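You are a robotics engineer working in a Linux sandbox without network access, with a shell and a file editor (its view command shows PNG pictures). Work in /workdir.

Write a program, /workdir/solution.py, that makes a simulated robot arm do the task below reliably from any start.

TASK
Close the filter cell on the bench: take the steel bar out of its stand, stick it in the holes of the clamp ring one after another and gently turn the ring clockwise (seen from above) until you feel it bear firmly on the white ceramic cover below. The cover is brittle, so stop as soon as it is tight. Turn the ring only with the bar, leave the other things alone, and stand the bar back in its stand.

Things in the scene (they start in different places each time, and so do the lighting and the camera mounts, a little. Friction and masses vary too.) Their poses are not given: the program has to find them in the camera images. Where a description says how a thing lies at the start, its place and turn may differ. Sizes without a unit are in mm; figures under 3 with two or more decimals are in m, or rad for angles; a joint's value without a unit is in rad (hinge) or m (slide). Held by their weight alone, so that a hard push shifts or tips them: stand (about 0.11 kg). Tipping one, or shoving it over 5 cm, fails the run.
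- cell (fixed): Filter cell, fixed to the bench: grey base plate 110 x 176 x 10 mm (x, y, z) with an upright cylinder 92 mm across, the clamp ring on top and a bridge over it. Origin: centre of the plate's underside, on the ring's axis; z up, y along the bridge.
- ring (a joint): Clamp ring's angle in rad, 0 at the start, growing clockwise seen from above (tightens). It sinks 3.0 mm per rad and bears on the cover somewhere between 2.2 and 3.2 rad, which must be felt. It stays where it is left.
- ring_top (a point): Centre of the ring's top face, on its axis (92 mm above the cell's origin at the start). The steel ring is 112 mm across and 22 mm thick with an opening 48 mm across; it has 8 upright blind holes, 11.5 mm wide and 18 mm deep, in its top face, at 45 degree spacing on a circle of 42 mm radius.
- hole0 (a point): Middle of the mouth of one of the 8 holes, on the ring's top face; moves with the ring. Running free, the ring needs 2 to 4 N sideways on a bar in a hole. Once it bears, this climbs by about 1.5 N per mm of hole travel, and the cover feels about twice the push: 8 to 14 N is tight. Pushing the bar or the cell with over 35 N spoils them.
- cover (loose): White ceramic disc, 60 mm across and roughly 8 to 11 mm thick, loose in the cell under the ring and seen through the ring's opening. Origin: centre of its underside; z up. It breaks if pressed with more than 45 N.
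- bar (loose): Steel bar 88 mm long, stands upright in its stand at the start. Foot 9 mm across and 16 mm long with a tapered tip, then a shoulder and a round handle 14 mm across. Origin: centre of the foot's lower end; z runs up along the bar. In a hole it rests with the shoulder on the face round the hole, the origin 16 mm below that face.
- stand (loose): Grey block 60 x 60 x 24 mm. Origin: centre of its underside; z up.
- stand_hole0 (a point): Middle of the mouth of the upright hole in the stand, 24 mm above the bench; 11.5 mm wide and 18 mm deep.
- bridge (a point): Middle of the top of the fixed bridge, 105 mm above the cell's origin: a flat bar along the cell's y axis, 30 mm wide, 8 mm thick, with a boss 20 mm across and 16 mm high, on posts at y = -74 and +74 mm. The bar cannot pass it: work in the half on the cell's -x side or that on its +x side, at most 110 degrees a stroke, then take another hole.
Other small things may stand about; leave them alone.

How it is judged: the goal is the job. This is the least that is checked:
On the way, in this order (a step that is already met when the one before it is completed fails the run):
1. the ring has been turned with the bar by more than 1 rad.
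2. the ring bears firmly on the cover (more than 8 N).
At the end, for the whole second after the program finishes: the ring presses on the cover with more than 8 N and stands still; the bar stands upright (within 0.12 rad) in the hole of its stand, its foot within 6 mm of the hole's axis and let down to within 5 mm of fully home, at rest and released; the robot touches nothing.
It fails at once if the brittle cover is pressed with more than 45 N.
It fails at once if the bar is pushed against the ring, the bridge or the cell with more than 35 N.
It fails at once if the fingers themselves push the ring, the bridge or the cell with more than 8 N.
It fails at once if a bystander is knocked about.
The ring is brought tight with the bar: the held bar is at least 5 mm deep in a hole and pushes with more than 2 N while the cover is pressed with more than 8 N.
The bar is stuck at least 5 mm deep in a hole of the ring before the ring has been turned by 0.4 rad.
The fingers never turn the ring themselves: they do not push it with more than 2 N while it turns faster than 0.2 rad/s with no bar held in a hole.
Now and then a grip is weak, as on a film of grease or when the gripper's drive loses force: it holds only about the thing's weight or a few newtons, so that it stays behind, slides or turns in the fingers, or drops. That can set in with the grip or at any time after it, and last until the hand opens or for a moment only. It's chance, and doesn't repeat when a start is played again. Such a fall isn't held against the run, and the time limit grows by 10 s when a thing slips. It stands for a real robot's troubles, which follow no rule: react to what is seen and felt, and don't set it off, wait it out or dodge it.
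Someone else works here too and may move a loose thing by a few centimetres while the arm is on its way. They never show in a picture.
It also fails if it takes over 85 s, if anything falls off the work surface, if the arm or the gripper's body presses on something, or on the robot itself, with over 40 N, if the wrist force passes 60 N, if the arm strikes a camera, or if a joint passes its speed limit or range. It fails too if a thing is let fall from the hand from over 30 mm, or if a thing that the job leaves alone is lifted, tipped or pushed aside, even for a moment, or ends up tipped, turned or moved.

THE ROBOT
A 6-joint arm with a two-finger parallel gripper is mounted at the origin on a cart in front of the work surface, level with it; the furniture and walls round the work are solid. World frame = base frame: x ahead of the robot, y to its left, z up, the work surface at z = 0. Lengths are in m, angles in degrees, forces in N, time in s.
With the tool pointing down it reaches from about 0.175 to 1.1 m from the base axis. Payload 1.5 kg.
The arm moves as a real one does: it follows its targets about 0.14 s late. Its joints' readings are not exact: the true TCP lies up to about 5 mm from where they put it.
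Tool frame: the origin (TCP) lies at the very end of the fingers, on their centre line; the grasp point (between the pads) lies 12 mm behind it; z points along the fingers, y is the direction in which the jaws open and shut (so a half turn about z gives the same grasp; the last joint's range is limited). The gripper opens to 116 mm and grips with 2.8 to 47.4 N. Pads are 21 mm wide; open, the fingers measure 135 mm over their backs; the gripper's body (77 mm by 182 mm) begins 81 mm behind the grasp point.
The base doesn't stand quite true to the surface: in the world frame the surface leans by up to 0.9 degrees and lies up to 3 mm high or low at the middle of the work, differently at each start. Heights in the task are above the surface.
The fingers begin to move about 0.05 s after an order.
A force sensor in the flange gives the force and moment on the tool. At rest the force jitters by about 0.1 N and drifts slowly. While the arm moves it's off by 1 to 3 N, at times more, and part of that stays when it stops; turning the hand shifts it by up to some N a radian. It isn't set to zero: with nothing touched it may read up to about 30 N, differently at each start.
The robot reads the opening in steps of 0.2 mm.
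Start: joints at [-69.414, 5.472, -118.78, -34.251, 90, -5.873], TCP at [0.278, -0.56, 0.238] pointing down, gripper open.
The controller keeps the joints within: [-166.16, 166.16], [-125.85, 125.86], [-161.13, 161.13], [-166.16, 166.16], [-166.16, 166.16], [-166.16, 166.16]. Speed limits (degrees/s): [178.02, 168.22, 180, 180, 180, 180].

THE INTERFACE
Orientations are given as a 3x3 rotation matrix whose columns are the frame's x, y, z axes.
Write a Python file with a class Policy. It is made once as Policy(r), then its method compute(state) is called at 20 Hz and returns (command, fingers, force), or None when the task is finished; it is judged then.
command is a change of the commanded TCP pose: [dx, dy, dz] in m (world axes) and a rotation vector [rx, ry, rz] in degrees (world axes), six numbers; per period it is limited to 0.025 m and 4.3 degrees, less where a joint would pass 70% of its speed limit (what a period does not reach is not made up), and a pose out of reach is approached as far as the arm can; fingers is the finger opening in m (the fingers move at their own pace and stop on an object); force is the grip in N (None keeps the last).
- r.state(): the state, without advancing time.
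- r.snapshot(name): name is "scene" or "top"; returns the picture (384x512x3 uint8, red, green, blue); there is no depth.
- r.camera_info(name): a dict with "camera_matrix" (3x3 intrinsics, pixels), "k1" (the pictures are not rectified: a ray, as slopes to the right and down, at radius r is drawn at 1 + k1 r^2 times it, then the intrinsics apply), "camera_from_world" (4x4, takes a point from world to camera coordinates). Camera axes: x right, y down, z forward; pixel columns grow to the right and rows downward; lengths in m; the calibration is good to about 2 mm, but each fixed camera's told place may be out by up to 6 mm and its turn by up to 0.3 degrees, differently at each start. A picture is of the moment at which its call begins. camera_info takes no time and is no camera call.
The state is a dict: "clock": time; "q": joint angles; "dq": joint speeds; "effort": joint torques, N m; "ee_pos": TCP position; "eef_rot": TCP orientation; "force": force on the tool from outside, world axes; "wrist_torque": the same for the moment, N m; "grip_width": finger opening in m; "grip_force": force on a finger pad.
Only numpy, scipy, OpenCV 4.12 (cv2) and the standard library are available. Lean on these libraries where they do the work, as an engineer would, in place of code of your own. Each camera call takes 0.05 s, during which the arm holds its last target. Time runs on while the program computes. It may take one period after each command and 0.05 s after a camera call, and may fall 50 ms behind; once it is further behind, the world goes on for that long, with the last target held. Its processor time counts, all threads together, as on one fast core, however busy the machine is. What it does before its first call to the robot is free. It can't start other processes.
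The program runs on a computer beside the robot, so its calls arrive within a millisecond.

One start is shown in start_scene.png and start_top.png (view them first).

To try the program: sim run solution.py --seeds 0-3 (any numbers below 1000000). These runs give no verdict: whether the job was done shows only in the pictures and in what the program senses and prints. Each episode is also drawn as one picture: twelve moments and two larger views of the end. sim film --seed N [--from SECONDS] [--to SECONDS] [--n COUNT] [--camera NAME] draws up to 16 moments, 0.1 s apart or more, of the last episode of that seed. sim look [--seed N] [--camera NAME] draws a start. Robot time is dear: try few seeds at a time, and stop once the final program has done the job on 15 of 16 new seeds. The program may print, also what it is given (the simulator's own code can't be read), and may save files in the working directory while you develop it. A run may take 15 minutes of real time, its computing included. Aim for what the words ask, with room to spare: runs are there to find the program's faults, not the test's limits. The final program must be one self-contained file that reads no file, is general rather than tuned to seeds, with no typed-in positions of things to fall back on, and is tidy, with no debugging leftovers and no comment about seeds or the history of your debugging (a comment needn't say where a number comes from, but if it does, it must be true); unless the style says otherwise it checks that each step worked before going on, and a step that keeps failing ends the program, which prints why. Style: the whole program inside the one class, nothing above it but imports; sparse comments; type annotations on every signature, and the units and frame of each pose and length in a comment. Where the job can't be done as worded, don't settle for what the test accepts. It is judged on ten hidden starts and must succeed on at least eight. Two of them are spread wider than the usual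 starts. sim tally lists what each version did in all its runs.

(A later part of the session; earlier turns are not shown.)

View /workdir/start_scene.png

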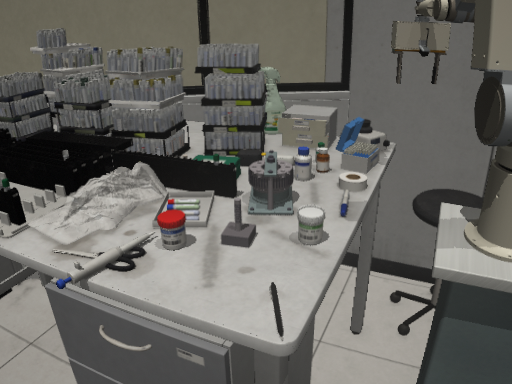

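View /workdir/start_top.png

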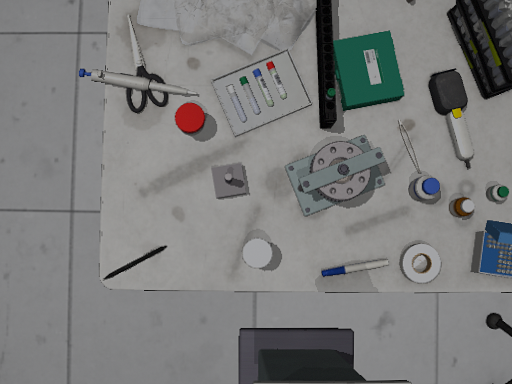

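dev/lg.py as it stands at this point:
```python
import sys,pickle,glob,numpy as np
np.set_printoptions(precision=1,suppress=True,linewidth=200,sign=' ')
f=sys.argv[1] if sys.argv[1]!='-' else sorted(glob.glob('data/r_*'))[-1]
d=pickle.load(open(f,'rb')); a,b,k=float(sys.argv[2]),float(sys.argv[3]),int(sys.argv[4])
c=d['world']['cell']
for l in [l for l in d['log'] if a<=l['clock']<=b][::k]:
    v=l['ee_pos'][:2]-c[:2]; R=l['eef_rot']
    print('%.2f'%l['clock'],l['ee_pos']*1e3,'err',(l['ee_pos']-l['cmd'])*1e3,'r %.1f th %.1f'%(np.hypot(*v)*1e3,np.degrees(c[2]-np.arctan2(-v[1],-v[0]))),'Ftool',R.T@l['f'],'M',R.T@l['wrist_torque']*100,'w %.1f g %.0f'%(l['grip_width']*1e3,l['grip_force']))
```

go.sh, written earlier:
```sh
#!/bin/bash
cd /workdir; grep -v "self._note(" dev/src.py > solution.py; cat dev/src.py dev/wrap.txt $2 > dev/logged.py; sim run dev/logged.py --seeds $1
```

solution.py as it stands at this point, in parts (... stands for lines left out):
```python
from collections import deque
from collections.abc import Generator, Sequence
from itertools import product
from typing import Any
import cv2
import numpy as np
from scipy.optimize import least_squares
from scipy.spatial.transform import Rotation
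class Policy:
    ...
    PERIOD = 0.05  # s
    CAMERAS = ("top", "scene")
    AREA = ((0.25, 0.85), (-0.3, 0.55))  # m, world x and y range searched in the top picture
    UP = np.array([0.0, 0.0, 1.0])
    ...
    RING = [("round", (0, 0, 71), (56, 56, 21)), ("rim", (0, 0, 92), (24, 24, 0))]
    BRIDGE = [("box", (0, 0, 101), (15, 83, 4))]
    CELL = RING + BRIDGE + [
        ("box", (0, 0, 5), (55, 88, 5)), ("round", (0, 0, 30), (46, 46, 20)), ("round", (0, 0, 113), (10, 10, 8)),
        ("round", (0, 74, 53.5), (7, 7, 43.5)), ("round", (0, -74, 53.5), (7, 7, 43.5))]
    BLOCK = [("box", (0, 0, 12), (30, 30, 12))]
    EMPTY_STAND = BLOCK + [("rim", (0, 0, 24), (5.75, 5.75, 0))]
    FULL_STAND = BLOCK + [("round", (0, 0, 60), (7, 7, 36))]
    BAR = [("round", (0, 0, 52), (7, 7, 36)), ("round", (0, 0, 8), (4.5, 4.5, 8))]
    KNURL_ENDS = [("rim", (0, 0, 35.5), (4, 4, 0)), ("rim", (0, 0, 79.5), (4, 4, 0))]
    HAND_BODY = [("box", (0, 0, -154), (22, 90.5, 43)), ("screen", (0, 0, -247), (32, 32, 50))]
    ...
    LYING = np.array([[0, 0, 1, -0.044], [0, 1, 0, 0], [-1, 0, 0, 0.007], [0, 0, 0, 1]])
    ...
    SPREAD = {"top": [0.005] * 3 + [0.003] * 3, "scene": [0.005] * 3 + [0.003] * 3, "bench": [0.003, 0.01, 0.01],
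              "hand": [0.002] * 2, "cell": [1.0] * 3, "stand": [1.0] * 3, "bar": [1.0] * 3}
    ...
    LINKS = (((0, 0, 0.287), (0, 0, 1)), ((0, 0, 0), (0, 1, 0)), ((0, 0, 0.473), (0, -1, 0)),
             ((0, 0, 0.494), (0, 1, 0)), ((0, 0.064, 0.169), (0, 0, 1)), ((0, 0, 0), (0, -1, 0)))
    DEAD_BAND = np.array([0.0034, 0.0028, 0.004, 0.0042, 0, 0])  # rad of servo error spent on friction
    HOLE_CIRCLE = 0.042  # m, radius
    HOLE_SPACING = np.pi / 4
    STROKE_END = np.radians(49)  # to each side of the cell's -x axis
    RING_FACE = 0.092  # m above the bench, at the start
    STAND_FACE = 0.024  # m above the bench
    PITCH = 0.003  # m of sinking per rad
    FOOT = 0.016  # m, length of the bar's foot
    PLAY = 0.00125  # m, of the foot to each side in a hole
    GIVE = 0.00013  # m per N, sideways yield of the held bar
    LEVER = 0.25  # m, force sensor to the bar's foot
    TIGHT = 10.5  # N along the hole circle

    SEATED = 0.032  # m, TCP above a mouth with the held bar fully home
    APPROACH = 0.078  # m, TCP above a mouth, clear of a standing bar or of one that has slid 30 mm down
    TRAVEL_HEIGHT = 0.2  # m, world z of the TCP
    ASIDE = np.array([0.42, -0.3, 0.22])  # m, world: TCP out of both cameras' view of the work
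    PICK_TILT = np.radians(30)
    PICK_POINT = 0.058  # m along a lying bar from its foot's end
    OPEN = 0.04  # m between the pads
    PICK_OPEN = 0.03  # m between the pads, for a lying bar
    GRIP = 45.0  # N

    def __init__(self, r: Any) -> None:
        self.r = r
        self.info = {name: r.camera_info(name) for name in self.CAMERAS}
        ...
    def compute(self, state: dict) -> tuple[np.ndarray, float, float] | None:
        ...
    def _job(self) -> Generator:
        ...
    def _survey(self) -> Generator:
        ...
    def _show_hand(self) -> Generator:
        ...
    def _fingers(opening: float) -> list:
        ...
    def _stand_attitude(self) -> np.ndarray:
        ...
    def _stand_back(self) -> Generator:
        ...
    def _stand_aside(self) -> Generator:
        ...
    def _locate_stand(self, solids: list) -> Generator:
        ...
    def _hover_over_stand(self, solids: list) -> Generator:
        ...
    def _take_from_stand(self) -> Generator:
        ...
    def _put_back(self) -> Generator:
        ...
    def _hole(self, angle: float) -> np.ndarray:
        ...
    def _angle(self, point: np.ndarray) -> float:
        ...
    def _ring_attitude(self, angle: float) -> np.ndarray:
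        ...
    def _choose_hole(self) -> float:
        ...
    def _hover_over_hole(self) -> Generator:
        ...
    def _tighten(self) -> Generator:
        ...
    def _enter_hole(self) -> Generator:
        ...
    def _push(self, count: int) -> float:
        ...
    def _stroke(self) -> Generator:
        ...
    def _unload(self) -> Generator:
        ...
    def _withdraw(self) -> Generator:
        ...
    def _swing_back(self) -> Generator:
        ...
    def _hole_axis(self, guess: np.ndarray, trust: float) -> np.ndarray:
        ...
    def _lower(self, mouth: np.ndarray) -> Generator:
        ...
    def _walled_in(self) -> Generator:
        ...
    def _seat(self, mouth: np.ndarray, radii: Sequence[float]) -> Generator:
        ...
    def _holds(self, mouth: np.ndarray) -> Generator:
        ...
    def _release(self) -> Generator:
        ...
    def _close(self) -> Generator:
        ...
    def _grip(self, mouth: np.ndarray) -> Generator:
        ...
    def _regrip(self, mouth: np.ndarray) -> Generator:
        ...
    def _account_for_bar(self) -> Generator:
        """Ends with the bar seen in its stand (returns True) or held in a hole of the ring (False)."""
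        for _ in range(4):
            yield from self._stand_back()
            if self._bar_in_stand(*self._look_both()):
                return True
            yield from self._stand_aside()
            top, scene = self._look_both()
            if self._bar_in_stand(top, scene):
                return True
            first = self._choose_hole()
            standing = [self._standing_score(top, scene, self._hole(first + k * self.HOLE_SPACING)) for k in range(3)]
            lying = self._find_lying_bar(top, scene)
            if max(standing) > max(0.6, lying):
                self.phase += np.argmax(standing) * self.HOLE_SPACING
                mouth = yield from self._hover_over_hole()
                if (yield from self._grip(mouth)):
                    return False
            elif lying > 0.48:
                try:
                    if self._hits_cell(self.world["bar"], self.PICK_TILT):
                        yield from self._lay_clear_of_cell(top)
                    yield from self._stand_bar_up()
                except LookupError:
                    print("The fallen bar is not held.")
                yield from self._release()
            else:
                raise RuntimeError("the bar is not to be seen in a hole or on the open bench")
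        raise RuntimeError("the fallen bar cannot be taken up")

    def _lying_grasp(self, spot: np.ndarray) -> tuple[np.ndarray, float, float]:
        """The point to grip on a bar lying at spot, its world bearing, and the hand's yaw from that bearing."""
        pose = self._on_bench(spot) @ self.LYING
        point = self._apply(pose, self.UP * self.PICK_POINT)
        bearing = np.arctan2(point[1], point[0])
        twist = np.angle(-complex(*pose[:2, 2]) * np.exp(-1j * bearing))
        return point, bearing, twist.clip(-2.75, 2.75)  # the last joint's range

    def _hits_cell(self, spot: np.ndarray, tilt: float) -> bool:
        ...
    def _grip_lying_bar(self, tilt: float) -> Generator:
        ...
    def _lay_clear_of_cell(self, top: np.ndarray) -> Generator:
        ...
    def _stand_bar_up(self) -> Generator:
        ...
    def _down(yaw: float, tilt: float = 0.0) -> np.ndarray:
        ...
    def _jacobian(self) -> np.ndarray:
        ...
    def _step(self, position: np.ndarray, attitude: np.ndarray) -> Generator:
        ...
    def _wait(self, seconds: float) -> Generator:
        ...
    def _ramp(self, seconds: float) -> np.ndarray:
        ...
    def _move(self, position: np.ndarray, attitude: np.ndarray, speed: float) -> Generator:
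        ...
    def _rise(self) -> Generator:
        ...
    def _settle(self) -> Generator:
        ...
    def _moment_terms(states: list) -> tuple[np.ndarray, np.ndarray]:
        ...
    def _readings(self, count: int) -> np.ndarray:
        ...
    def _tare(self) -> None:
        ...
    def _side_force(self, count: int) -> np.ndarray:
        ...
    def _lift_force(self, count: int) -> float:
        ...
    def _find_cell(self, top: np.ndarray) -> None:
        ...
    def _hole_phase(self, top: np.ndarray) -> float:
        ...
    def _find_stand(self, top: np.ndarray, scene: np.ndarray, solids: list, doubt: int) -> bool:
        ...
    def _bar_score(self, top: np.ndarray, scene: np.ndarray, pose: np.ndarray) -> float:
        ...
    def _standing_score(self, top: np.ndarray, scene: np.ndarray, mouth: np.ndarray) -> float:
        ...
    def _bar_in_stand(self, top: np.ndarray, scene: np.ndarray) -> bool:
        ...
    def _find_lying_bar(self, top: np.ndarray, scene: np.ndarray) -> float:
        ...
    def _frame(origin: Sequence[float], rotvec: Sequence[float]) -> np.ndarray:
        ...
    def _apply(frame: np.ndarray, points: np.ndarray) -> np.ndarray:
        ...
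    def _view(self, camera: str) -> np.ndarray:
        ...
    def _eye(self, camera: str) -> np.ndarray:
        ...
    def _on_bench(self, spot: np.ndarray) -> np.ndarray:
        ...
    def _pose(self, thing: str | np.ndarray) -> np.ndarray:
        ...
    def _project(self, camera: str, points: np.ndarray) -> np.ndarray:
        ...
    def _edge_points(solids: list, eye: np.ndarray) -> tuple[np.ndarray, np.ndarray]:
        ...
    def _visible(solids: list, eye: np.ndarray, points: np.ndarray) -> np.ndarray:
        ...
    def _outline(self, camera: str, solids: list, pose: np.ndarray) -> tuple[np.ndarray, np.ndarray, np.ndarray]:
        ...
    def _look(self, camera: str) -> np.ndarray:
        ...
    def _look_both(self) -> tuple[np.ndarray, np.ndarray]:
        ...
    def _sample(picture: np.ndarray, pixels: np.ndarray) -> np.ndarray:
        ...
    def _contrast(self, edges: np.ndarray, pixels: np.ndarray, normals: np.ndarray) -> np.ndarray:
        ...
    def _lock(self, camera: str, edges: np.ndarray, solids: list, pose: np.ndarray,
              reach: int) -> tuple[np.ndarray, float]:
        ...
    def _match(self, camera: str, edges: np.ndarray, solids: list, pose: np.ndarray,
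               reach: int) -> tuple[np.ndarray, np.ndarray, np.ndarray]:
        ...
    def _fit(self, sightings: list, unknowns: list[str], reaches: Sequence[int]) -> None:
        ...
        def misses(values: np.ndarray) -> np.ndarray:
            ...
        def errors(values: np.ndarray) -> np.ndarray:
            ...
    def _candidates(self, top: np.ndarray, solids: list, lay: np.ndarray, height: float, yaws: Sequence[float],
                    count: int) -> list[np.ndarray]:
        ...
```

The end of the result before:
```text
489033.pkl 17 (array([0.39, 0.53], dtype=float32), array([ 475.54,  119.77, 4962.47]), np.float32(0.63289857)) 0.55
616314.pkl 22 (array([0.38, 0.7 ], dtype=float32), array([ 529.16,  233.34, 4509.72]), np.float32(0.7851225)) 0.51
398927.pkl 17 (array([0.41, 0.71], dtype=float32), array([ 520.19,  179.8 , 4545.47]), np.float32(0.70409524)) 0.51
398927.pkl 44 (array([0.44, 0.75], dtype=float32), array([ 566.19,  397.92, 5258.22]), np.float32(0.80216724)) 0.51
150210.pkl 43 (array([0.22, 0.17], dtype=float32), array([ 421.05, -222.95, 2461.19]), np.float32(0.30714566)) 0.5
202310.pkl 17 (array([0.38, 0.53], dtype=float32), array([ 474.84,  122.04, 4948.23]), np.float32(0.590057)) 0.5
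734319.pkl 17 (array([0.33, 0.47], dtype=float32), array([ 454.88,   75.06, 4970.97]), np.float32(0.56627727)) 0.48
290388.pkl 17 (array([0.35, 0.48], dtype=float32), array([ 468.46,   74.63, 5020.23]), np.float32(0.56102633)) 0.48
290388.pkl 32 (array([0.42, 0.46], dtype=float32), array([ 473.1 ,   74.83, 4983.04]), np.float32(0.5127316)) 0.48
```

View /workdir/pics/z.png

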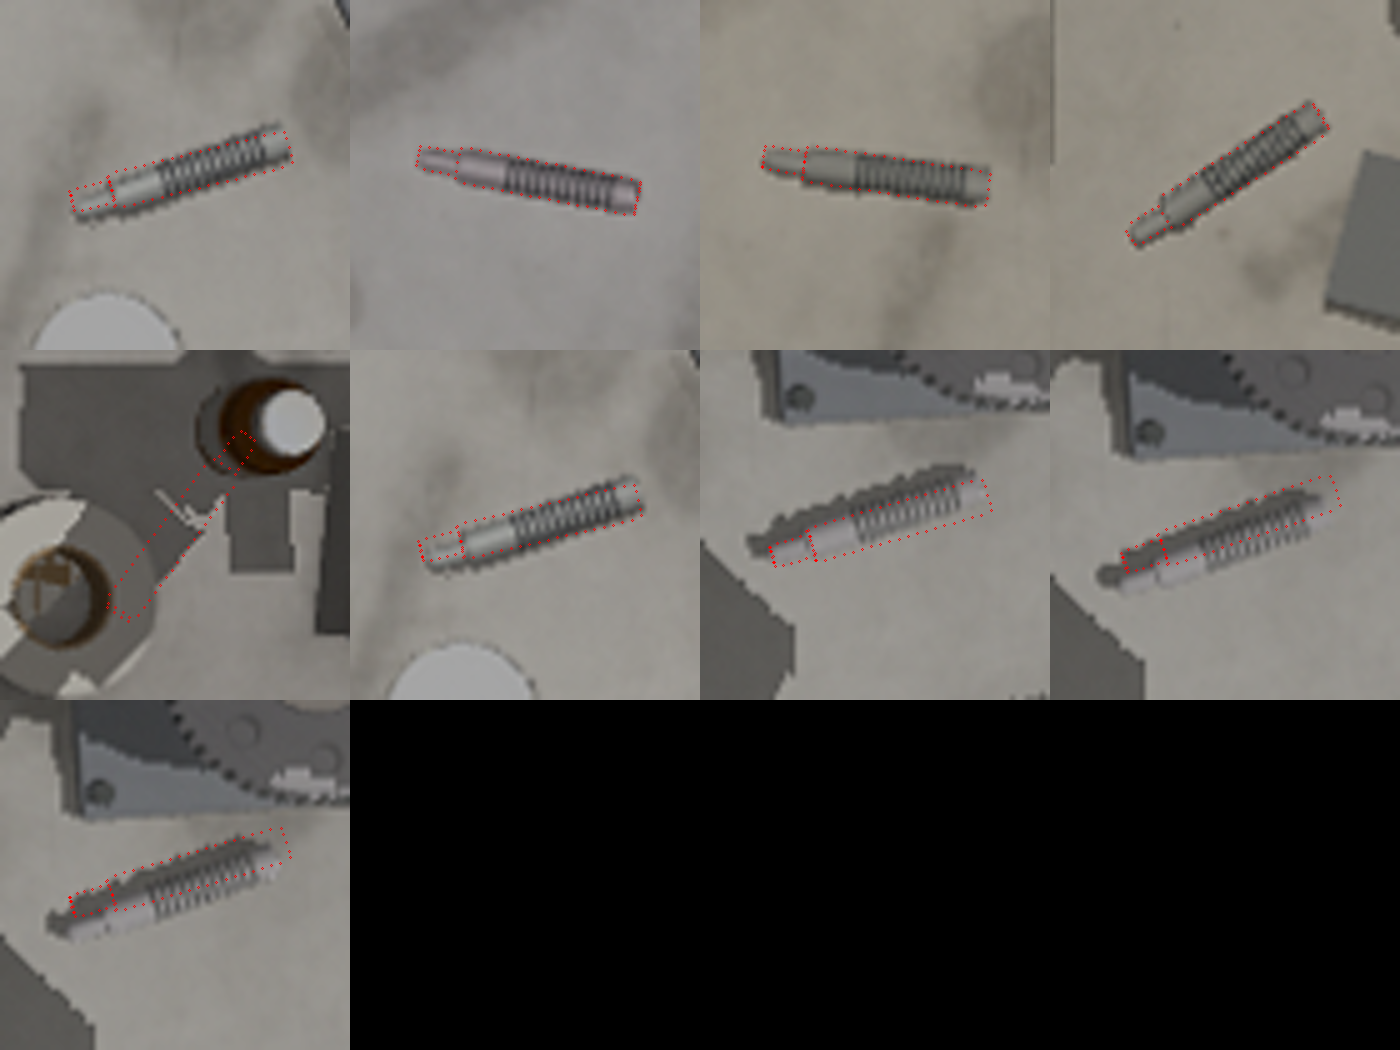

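```bash
cd /workdir && python3 - <<'E'
s=open('dev/src.py').read()
a=s.index("        # The knurled band, the roughest")
b=s.index("""        scores = [self._lock("top", top, self.BAR, self._on_bench(spot) @ self.LYING, 1)[1] for spot in spots]""")
s=s[:a]+'''        # The knurled band tells the bar from its shadow and, lying off the middle, its head from its foot.
        strip = np.dstack([*np.mgrid[-70:71, -20:21], np.full((141, 41), 7)]) / 1e3  # m, about the spot
        frame, yaw = self._on_bench(self.world["bar"]), self.world["bar"][2]
        grey = self._under(self.r.snapshot("top").mean(2), frame, strip)
        rough = cv2.blur(np.sqrt(np.abs(2 * grey[2:-2] - grey[4:] - grey[:-4])), (13, 45))
        band = self._apply(frame, strip[2:-2].reshape(-1, 3)[rough.argmax()])[:2]
        spots = [np.append(band - (self.KNURL - 0.044) * np.array([np.cos(turn), np.sin(turn)]), turn)
                 for turn in (yaw, yaw + np.pi)]
'''+s[b:]
s=s.replace("""    KNURL = (0.0355, 0.0795)  # m along the bar from its foot's end
""","""    KNURL = 0.058  # m, from the foot's end to the middle of the knurled band
""")
s=s.replace("""    PICK_POINT = 0.058  # m along a lying bar from its foot's end
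""","").replace("PICK_POINT","KNURL")
open('dev/src.py','w').write(s)
E
python3 dev/t10.py
```

View /workdir/pics/z.png

```text
489033.pkl 17 (array([0.41, 0.52], dtype=float32), array([ 476.22,  121.68, 4935.21]), np.float32(0.57120633)) 0.58
616314.pkl 22 (array([0.38, 0.7 ], dtype=float32), array([ 529.16,  233.34, 4509.68]), np.float32(0.7850766)) 0.53
398927.pkl 17 (array([0.39, 0.69], dtype=float32), array([ 520.79,  179.87, 4543.5 ]), np.float32(0.68298775)) 0.52
398927.pkl 44 (array([0.43, 0.74], dtype=float32), array([ 567.15,  398.48, 5229.82]), np.float32(0.753088)) 0.55
150210.pkl 43 (array([0.08, 0.02], dtype=float32), array([ 334.11, -209.55, 1288.72]), np.float32(0.18933731)) 0.51
202310.pkl 17 (array([0.37, 0.54], dtype=float32), array([ 477.63,  119.85, 4921.55]), np.float32(0.5287222)) 0.55
734319.pkl 17 (array([0.33, 0.46], dtype=float32), array([ 456.47,   75.83, 4963.8 ]), np.float32(0.5714567)) 0.54
290388.pkl 17 (array([0.32, 0.44], dtype=float32), array([ 458.49,   78.9 , 5046.25]), np.float32(0.5594638)) 0.44
290388.pkl 32 (array([0.34, 0.43], dtype=float32), array([ 464.62,   79.02, 4939.41]), np.float32(0.4918002)) 0.4
```

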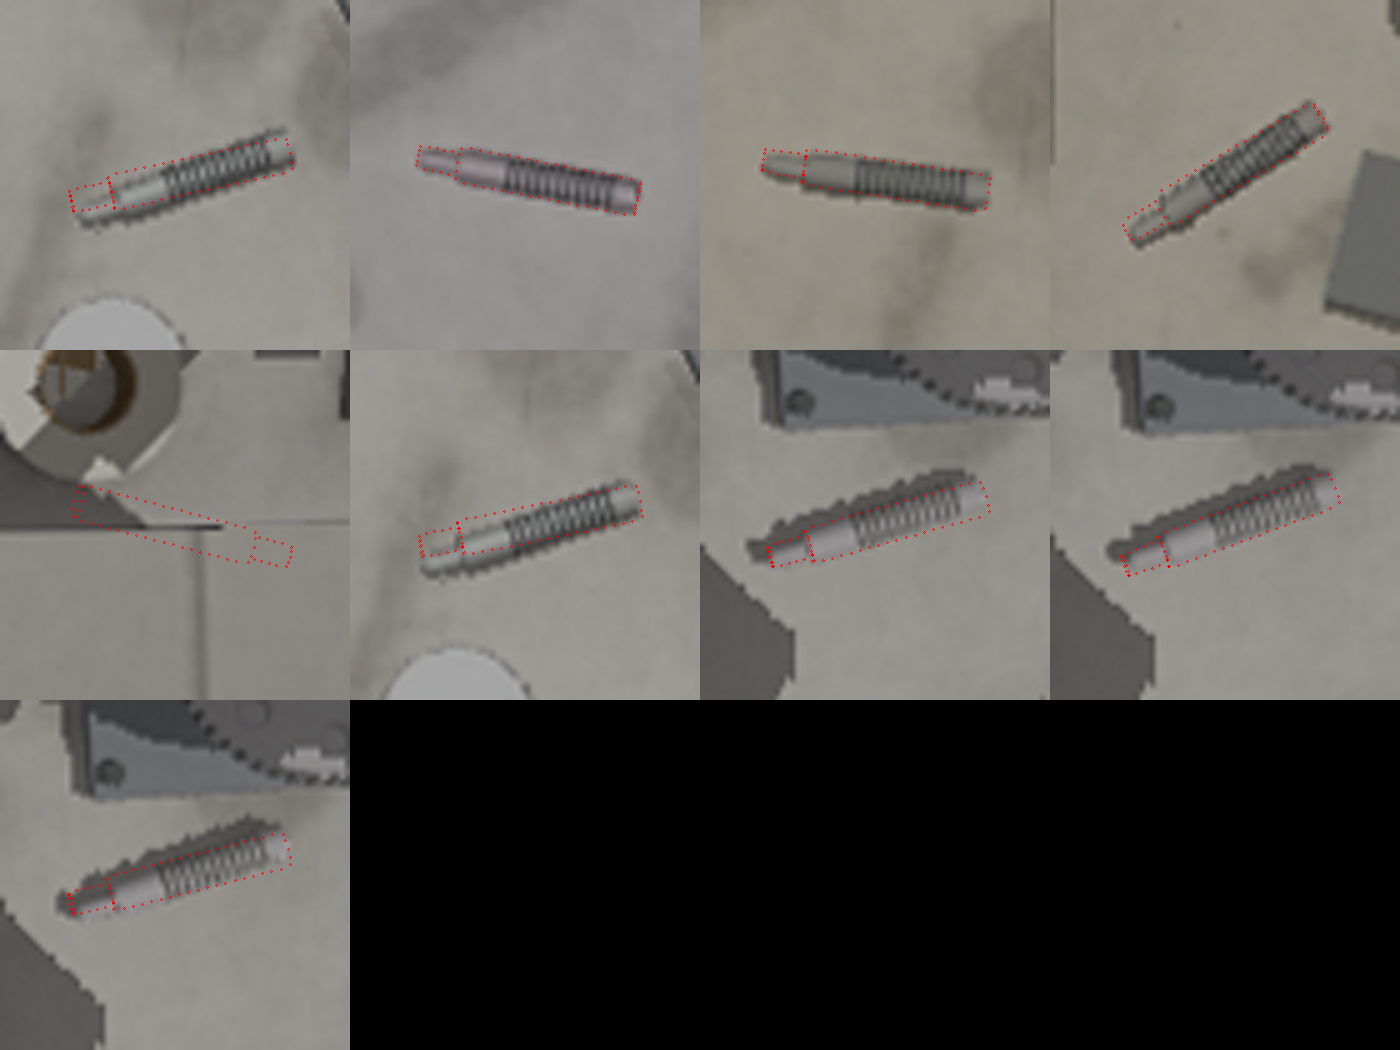

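```bash
cd /workdir && sed -i 's/elif lying > 0.48:/elif lying > 0.42:/' dev/src.py && dev/go.sh 20 dev/drop.txt
```

```text
seed 20: stopped at 85.00 s: out of time (85.0 s, 1.97 s of it while the program computed)
  peaks (forces smoothed over 0.04 s; joint_speed as a share of its limit): {'wrist_N': 54.49, 'joint_speed': 0.44}
  printed:
    0.1 stand scores [0.78 0.46]
    6.2 world {'top': [4.1, 1.8, 1.4, -2.1, 2.1, 0.5], 'scene': [6.4, -0.7, 0.3, 1.4, 1.8, 1.6], 'bench': [2.8, -5.8, -6.9], 'hand': [0.4, -0.3], 'cell': [554.1, 28.3, 47.2], 'stand': [390.0, 224.8, 945.7], 'bar': [0.0, 0.0, 0.0]} -0.0 [0.71 0.69 0.69 0.7 ]
    6.2 stand scores [0.79 0.48]
    8.3 hover check [0 0] [389.75 224.98  25.09]
    10.0 gripped 0.013072 45 [-0.01  0.05 -0.  ]
    10.4 contact [0.62 0.16 0.26] place [0. 0.] [-1.84 -0.64 -0.01] 9.2
    inject drop 12.25
    The bar has left the hand.
    14.2 stand scores [0.78 0.6 ]
    14.2 bar in stand 0.5155877
    16.6 stand scores [0.75 0.49]
    16.6 bar in stand 0.27967086
    16.6 ring scores [0.28 0.21 0.27]
    16.6 lying [0.31 0.39] [ 460.14   76.65 4904.79] 0.46130985
    16.6 shift [-0.12  0.02  0.  ]
    24.0 bench 0.0012306329738074797
    25.3 gripped 0.013072 45 [-0.15  0.08  0.  ]
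    32.3 bench -0.0005433061812002687
    33.4 gripped 0.012728 45 [ 0.4   0.08 -0.  ]
    38.1 stand scores [0.82 0.4 ]
    43.4 contact [-0.51  0.98 -1.47] place [-0.33  0.73] [ 0.01 -0.01 -0.  ] 4.4
    46.8 stand scores [0.75 0.56]
    46.8 bar in stand 0.80614996
    46.8 stand scores [0.8  0.51]
    48.6 hover check [0 0] [388.71 224.42  25.08]
    50.3 gripped 0.013072 45 [ 0.02 -0.1  -0.  ]
    50.7 contact [ 0.56 -0.03  0.47] place [0. 0.] [-0.92 -0.4  -0.  ] 6.5
    57.3 contact [ 0.27 -0.64  2.12] place [0. 0.] [-2.55  0.5  -0.01] 10.7
    60.4 stroke 3.2 1.58 False False
    61.4 contact [ 0.05  0.41 -0.12] place [-0.22  1.26] [-1.31 -0.35 -0.  ] 6.6
    66.8 contact [ 0.18 -0.55  0.06] place [-0.4  -0.04] [-2.49  0.68 -0.  ] 6.0
    71.9 stroke 6.2 3.13 False False
    72.8 contact [-0.31  0.27 -0.12] place [-0.29  0.81] [-0.87 -0.36 -0.  ] 5.0
    78.3 contact [ 0.25  0.24 -0.14] place [-0.43  0.17] [-3.45  0.44 -0.01] 7.5
    79.8 stroke 10.8 3.153 True False
    80.8 contact [ 1.09 -0.46  0.18] place [0. 0.] [-0.11  0.03 -0.  ] 3.8
    The ring is tight: 10.8 N after 3.15 rad.
    data/r_1799218087056038918.pkl
    84.0 stand scores [0.82 0.41]
seed 20 drawn, picture: /workdir/pics/film_64_20.png
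1 run
```

```bash
cd /workdir && python3 - <<'E'
import pickle,numpy as np
d=pickle.load(open('data/r_1799218087056038918.pkl','rb'))
L=d['log']; f0=L[0]['force']
for s in L:
    if np.linalg.norm(s['force']-f0)>18: print(round(s['clock'],2),(s['force']-f0).round(1),(s['ee_pos']*1e3).round(1),(s['cmd']*1e3).round(1),s['q'].round())
E
python3 dev/lg.py data/r_1799218087056038918.pkl 23.5 29.5 2
```

View /workdir/pics/film_64_20.png

```text
24.02 [-13.2  -6.9  22. ] [463.1  62.6   3.8] [462.8  62.9   1.7] [  -0.   22. -144.  -76.   90. -101.]
24.07 [-29.8  -7.4  43.8] [463.2  62.6   3.6] [462.8  62.9   2.9] [  -0.   22. -144.  -77.   90. -101.]
24.12 [-32.   -7.2  45.9] [463.3  62.6   3.5] [462.8  62.9   4.2] [  -0.   22. -144.  -77.   90. -101.]
24.18 [-29.4  -7.2  43.5] [463.2  62.6   3.6] [462.8  62.9   4.8] [  -0.   22. -144.  -77.   90. -101.]
32.38 [ -6.8 -12.2  17.6] [343.3  82.7   5.6] [342.8  82.9   6.8] [ -16.   15. -156.  -66.  117. -120.]
32.42 [ -6.5 -11.3  15.6] [343.3  82.7   5.6] [342.8  82.9   7.3] [ -16.   15. -156.  -66.  117. -120.]
23.52 [ 463.1   62.5    9.6] err [ 0.4 -0.4  3.1] r 97.2 th 23.3 Ftool [-0.1 -0.1 -0.1] M [-6.4 -9.4 15.7] w 29.9 g 0
23.62 [ 463.1   62.6    8.4] err [ 0.3 -0.4  3.1] r 97.2 th 23.3 Ftool [-0.  -0.1  0. ] M [-5.9 -8.1 16.7] w 29.9 g 0
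23.73 [ 463.    62.6    7.1] err [ 0.2 -0.4  3. ] r 97.3 th 23.3 Ftool [-0.  -0.1  0.4] M [-6.4 -8.9 16. ] w 29.9 g 0
23.82 [ 462.9   62.6    5.9] err [ 0.2 -0.4  3. ] r 97.4 th 23.3 Ftool [ 0.  -0.1  0.5] M [-4.8 -7.9 14.5] w 29.9 g 0
23.93 [ 462.9   62.6    4.7] err [ 0.2 -0.4  3. ] r 97.4 th 23.3 Ftool [-0.1 -0.1  0.4] M [-5.  -9.6 16.6] w 29.9 g 0
24.02 [ 463.1   62.6    3.8] err [ 0.3 -0.4  2.1] r 97.3 th 23.3 Ftool [  1.9 -10.3 -21.4] M [ 250.5   39.4   12.7] w 29.9 g 11
24.12 [ 463.3   62.6    3.5] err [ 0.5 -0.4 -0.7] r 97.1 th 23.3 Ftool [  4.8 -24.5 -45.4] M [ 608.8  111.5    4.6] w 29.8 g 23
24.23 [ 463.4   62.6    3.8] err [ 0.7 -0.4 -0.9] r 96.9 th 23.4 Ftool [ 0.6 -1.6 -5.2] M [ 32.6   7.7  15.9] w 29.8 g 3
24.32 [ 462.5   62.6    4.1] err [-0.3 -0.4 -0.6] r 97.8 th 23.2 Ftool [-0.  -0.   0.6] M [-7.  -8.7 15.4] w 29.9 g 0
24.43 [ 462.3   62.6    4.8] err [-0.4 -0.4  0. ] r 97.9 th 23.1 Ftool [ 0.  -0.   0.6] M [-7.7 -7.4 15.4] w 29.9 g 0
24.52 [ 462.3   62.5    5.1] err [-0.5 -0.4  0.4] r 98.0 th 23.1 Ftool [ 0.1 -0.   0.5] M [-7.1 -6.3 13.3] w 29.9 g 0
24.62 [ 461.7   62.6    5. ] err [-1.1 -0.4  0.2] r 98.5 th 23.0 Ftool [ 0.1 -0.1  0.3] M [-6.8 -6.7 14.7] w 29.9 g 0
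24.73 [ 461.6   62.6    5. ] err [-1.2 -0.4  0.2] r 98.6 th 23.0 Ftool [ 0.  -0.1  0.2] M [-6.  -7.6 14.9] w 29.9 g 0
24.82 [ 461.6   62.6    5.1] err [-1.1 -0.4  0.3] r 98.6 th 23.0 Ftool [ 0.  -0.   0.4] M [-7.2 -7.6 14.3] w 27.2 g 0
24.93 [ 461.6   62.6    5.1] err [-1.1 -0.4  0.3] r 98.6 th 23.0 Ftool [ 0.1  0.3 -0. ] M [-14.7  -5.5  15.3] w 15.8 g 0
25.02 [ 461.6   62.6    5.1] err [-1.1 -0.4  0.3] r 98.6 th 23.0 Ftool [ 0.1 -0.1  0.8] M [-4.9 -6.5 15.7] w 13.1 g 45
25.12 [ 461.6   62.6    5.1] err [-1.2 -0.4  0.3] r 98.6 th 23.0 Ftool [ 0.1 -0.1  0.9] M [-5.4 -5.4 14.8] w 13.1 g 45
25.23 [ 461.6   62.6    5.1] err [-1.2 -0.4  0.3] r 98.6 th 23.0 Ftool [ 0.1 -0.1  1. ] M [-4.7 -5.3 15.7] w 13.1 g 45
25.32 [ 461.6   62.6    5.1] err [-1.2 -0.4 -2.6] r 98.6 th 23.0 Ftool [ 0.1 -0.2  1.1] M [-4.3 -6.4 15.8] w 13.1 g 45
25.43 [ 461.9   62.5    5.6] err [ -0.8  -0.4 -10.4] r 98.3 th 23.1 Ftool [-0.  -0.2  2. ] M [-3.9 -8.9 16.7] w 13.1 g 45
25.52 [ 462.4   62.6    9.4] err [ -0.3  -0.4 -19.8] r 97.8 th 23.2 Ftool [-0.  -0.   1.5] M [-7.2 -9.1 16.4] w 13.1 g 45
25.62 [ 463.5   62.6   18.8] err [  0.8  -0.4 -27.2] r 96.8 th 23.4 Ftool [-0.  -0.1  1.6] M [-6.8 -8.7 15.5] w 13.1 g 45
25.73 [ 464.4   62.5   32.9] err [  1.6  -0.4 -32. ] r 96.0 th 23.6 Ftool [-0.   0.   1.3] M [-8.4 -9.  15.5] w 13.1 g 45
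25.82 [ 464.4   62.6   50. ] err [  1.7  -0.4 -34.2] r 96.0 th 23.6 Ftool [-0.  -0.   0.9] M [-7.7 -9.2 16.6] w 13.1 g 45
25.93 [ 463.5   62.6   68.6] err [  0.7  -0.4 -33.7] r 96.8 th 23.4 Ftool [-0.1 -0.  -0.4] M [-7.7 -9.3 17.6] w 13.1 g 45
26.02 [ 462.3   62.6   86.8] err [ -0.4  -0.4 -30.6] r 97.9 th 23.2 Ftool [-0.  -0.1  0.4] M [-4.7 -8.1 15.7] w 13.1 g 45
26.12 [ 464.1   62.5  105.5] err [  1.3  -0.4 -22.8] r 96.3 th 23.5 Ftool [-0.  -0.   1.3] M [-7.8 -9.  15.7] w 13.1 g 45
26.23 [ 465.1   62.5  121.1] err [  2.3  -0.4 -12.9] r 95.3 th 23.7 Ftool [-0.  -0.1  0.2] M [-6.4 -8.6 17.5] w 13.1 g 45
26.32 [ 464.9   62.6  131.6] err [ 2.9 -0.5 -3.1] r 95.5 th 23.7 Ftool [-0.  -0.  -0.3] M [-7.3 -8.4 14.2] w 13.1 g 45
26.43 [ 463.9   62.6  136. ] err [ 7.6 -1.5  1.3] r 96.5 th 23.5 Ftool [ 0.  -0.1  0.6] M [-5.  -7.7 15.6] w 13.1 g 45
26.52 [ 462.6   62.5  136.8] err [17.4 -3.3  2.2] r 97.7 th 23.2 Ftool [-0.   0.1  0.9] M [-11.8  -9.3  15.1] w 13.1 g 45
26.62 [ 456.3   62.7  136.1] err [26.3 -5.7  1.6] r 103.7 th 22.0 Ftool [-0.1  0.2  0.6] M [-13.8 -10.3  14.5] w 13.1 g 45
26.73 [ 443.3   64.   134.8] err [31.1 -7.4  0.5] r 116.4 th 20.5 Ftool [-0.2  0.1  1. ] M [-10.4 -12.3  14.5] w 13.1 g 45
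26.82 [ 426.8   66.8  134.3] err [33.4 -7.7  0.1] r 133.0 th 19.5 Ftool [-0.1  0.   1.1] M [-8.4 -9.2 14. ] w 13.1 g 45
26.93 [ 409.    69.9  134.4] err [33.4 -7.5  0.3] r 151.0 th 18.7 Ftool [-0.  -0.   0.3] M [-7.6 -8.8 15.4] w 13.1 g 45
27.02 [ 390.4   73.1  134.3] err [30.1 -6.9  0.3] r 169.7 th 18.0 Ftool [-0.1 -0.1  1.6] M [-4.3 -9.4 15.2] w 13.1 g 45
27.12 [ 373.    76.1  134.2] err [23.7 -5.8  0.3] r 187.3 th 17.5 Ftool [ 0.  -0.2  1.1] M [-1.8 -7.6 15.8] w 13.1 g 45
27.23 [ 358.4   78.6  134.1] err [14.9 -4.2  0.3] r 202.0 th 17.1 Ftool [-0.  -0.1  0.5] M [-4.5 -8.7 16.3] w 13.1 g 45
27.32 [ 348.3   80.3  134.2] err [ 5.5 -2.6  1.1] r 212.3 th 16.9 Ftool [-0.  -0.1  1. ] M [-6.1 -8.8 17.9] w 13.1 g 45
27.43 [ 343.9   81.5  134.5] err [ 1.1 -1.5  7. ] r 216.8 th 16.9 Ftool [ 0.  -0.1 -0.1] M [-5.6 -7.9 13.8] w 13.1 g 45
27.52 [ 343.3   82.   133. ] err [ 0.5 -1.  16.3] r 217.5 th 17.0 Ftool [-0.1 -0.1  0.5] M [-6.4 -9.5 17.1] w 13.1 g 45
27.62 [ 345.4   82.3  128.2] err [ 2.6 -0.7 26.4] r 215.6 th 17.2 Ftool [-0.   0.   0.1] M [-8.1 -8.8 14.9] w 13.1 g 45
27.73 [ 345.4   82.3  116.8] err [ 2.6 -0.6 32.8] r 215.5 th 17.2 Ftool [-0.  -0.   0.3] M [-8.  -9.1 15.2] w 13.1 g 45
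27.82 [ 345.3   82.3  101.5] err [ 2.6 -0.6 36.4] r 215.6 th 17.2 Ftool [-0.   0.  -0.2] M [-8.6 -9.2 16.1] w 13.1 g 45
27.93 [ 345.1   82.3   83.4] err [ 2.3 -0.6 37. ] r 215.9 th 17.2 Ftool [-0.  -0.1  1.1] M [-6.8 -8.4 15.7] w 13.1 g 45
28.02 [ 344.5   82.3   64.1] err [ 1.7 -0.6 34.2] r 216.4 th 17.1 Ftool [-0.1  0.  -0.1] M [-9.1 -9.4 15. ] w 13.1 g 45
28.12 [ 343.7   82.2   45.2] err [ 0.9 -0.7 28.3] r 217.2 th 17.1 Ftool [ 0.1 -0.  -0. ] M [-8.  -6.5 17.1] w 13.1 g 45
28.23 [ 341.9   82.1   28.3] err [-0.8 -0.8 19.6] r 218.9 th 16.9 Ftool [-0.1  0.   0.6] M [-8.2 -9.6 13.2] w 13.1 g 45
28.32 [ 339.3   82.    14.9] err [-3.5 -0.9  9.1] r 221.4 th 16.7 Ftool [-0.1 -0.1  0.6] M [-6.5 -9.8 16.1] w 13.1 g 45
28.43 [ 339.4   82.     7.3] err [-3.4 -0.9  1.5] r 221.3 th 16.7 Ftool [-0.   0.1  1. ] M [-11.5  -8.2  15. ] w 13.1 g 45
28.52 [ 340.2   82.1    5.1] err [-2.6 -0.9 -0.7] r 220.5 th 16.8 Ftool [-0.1 -0.   1. ] M [-7.  -9.6 15. ] w 13.1 g 45
28.62 [ 342.1   82.2    6. ] err [-0.7 -0.8  0.2] r 218.7 th 16.9 Ftool [ 0.   0.   0.7] M [-8.1 -7.8 13.7] w 13.1 g 45
28.73 [ 342.8   82.2    6.2] err [-0.  -0.8  0.4] r 218.1 th 17.0 Ftool [-0.  -0.   0.2] M [-8.  -8.3 15.5] w 13.1 g 45
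28.82 [ 342.9   82.4    6.3] err [ 0.1 -0.5  0.5] r 218.0 th 17.1 Ftool [-0.1 -0.1  0.7] M [-6.8 -9.6 14.9] w 13.1 g 45
28.93 [ 342.9   82.6    6.3] err [ 0.1 -0.3  0.5] r 218.1 th 17.1 Ftool [-0.  -0.   0.2] M [-7.4 -8.2 14.4] w 16.0 g 0
29.02 [ 342.8   82.6    6.3] err [ 0.  -0.3  0.5] r 218.1 th 17.1 Ftool [ 0.  -0.1  0. ] M [-5.8 -7.6 15.2] w 27.3 g 0
29.12 [ 342.9   82.6    6.3] err [ 0.1 -0.3  0.5] r 218.1 th 17.1 Ftool [ 0.1 -0.1 -0.1] M [-6.3 -5.7 14.7] w 37.8 g 0
29.23 [ 342.8   82.6    6.3] err [ 0.1 -0.3 -0.5] r 218.1 th 17.1 Ftool [ 0.   0.  -0.3] M [-8.1 -6.9 12.8] w 39.7 g 0
29.32 [ 343.2   82.6    6.7] err [ 0.4 -0.3 -6.9] r 217.8 th 17.1 Ftool [-0.  -0.1 -0.1] M [-6.1 -8.7 15.2] w 39.9 g 0
29.43 [ 343.6   82.7    9.6] err [  0.9  -0.3 -12.4] r 217.3 th 17.2 Ftool [ 0.   0.   0.4] M [-8.4 -7.4 15.7] w 40.1 g 0
```

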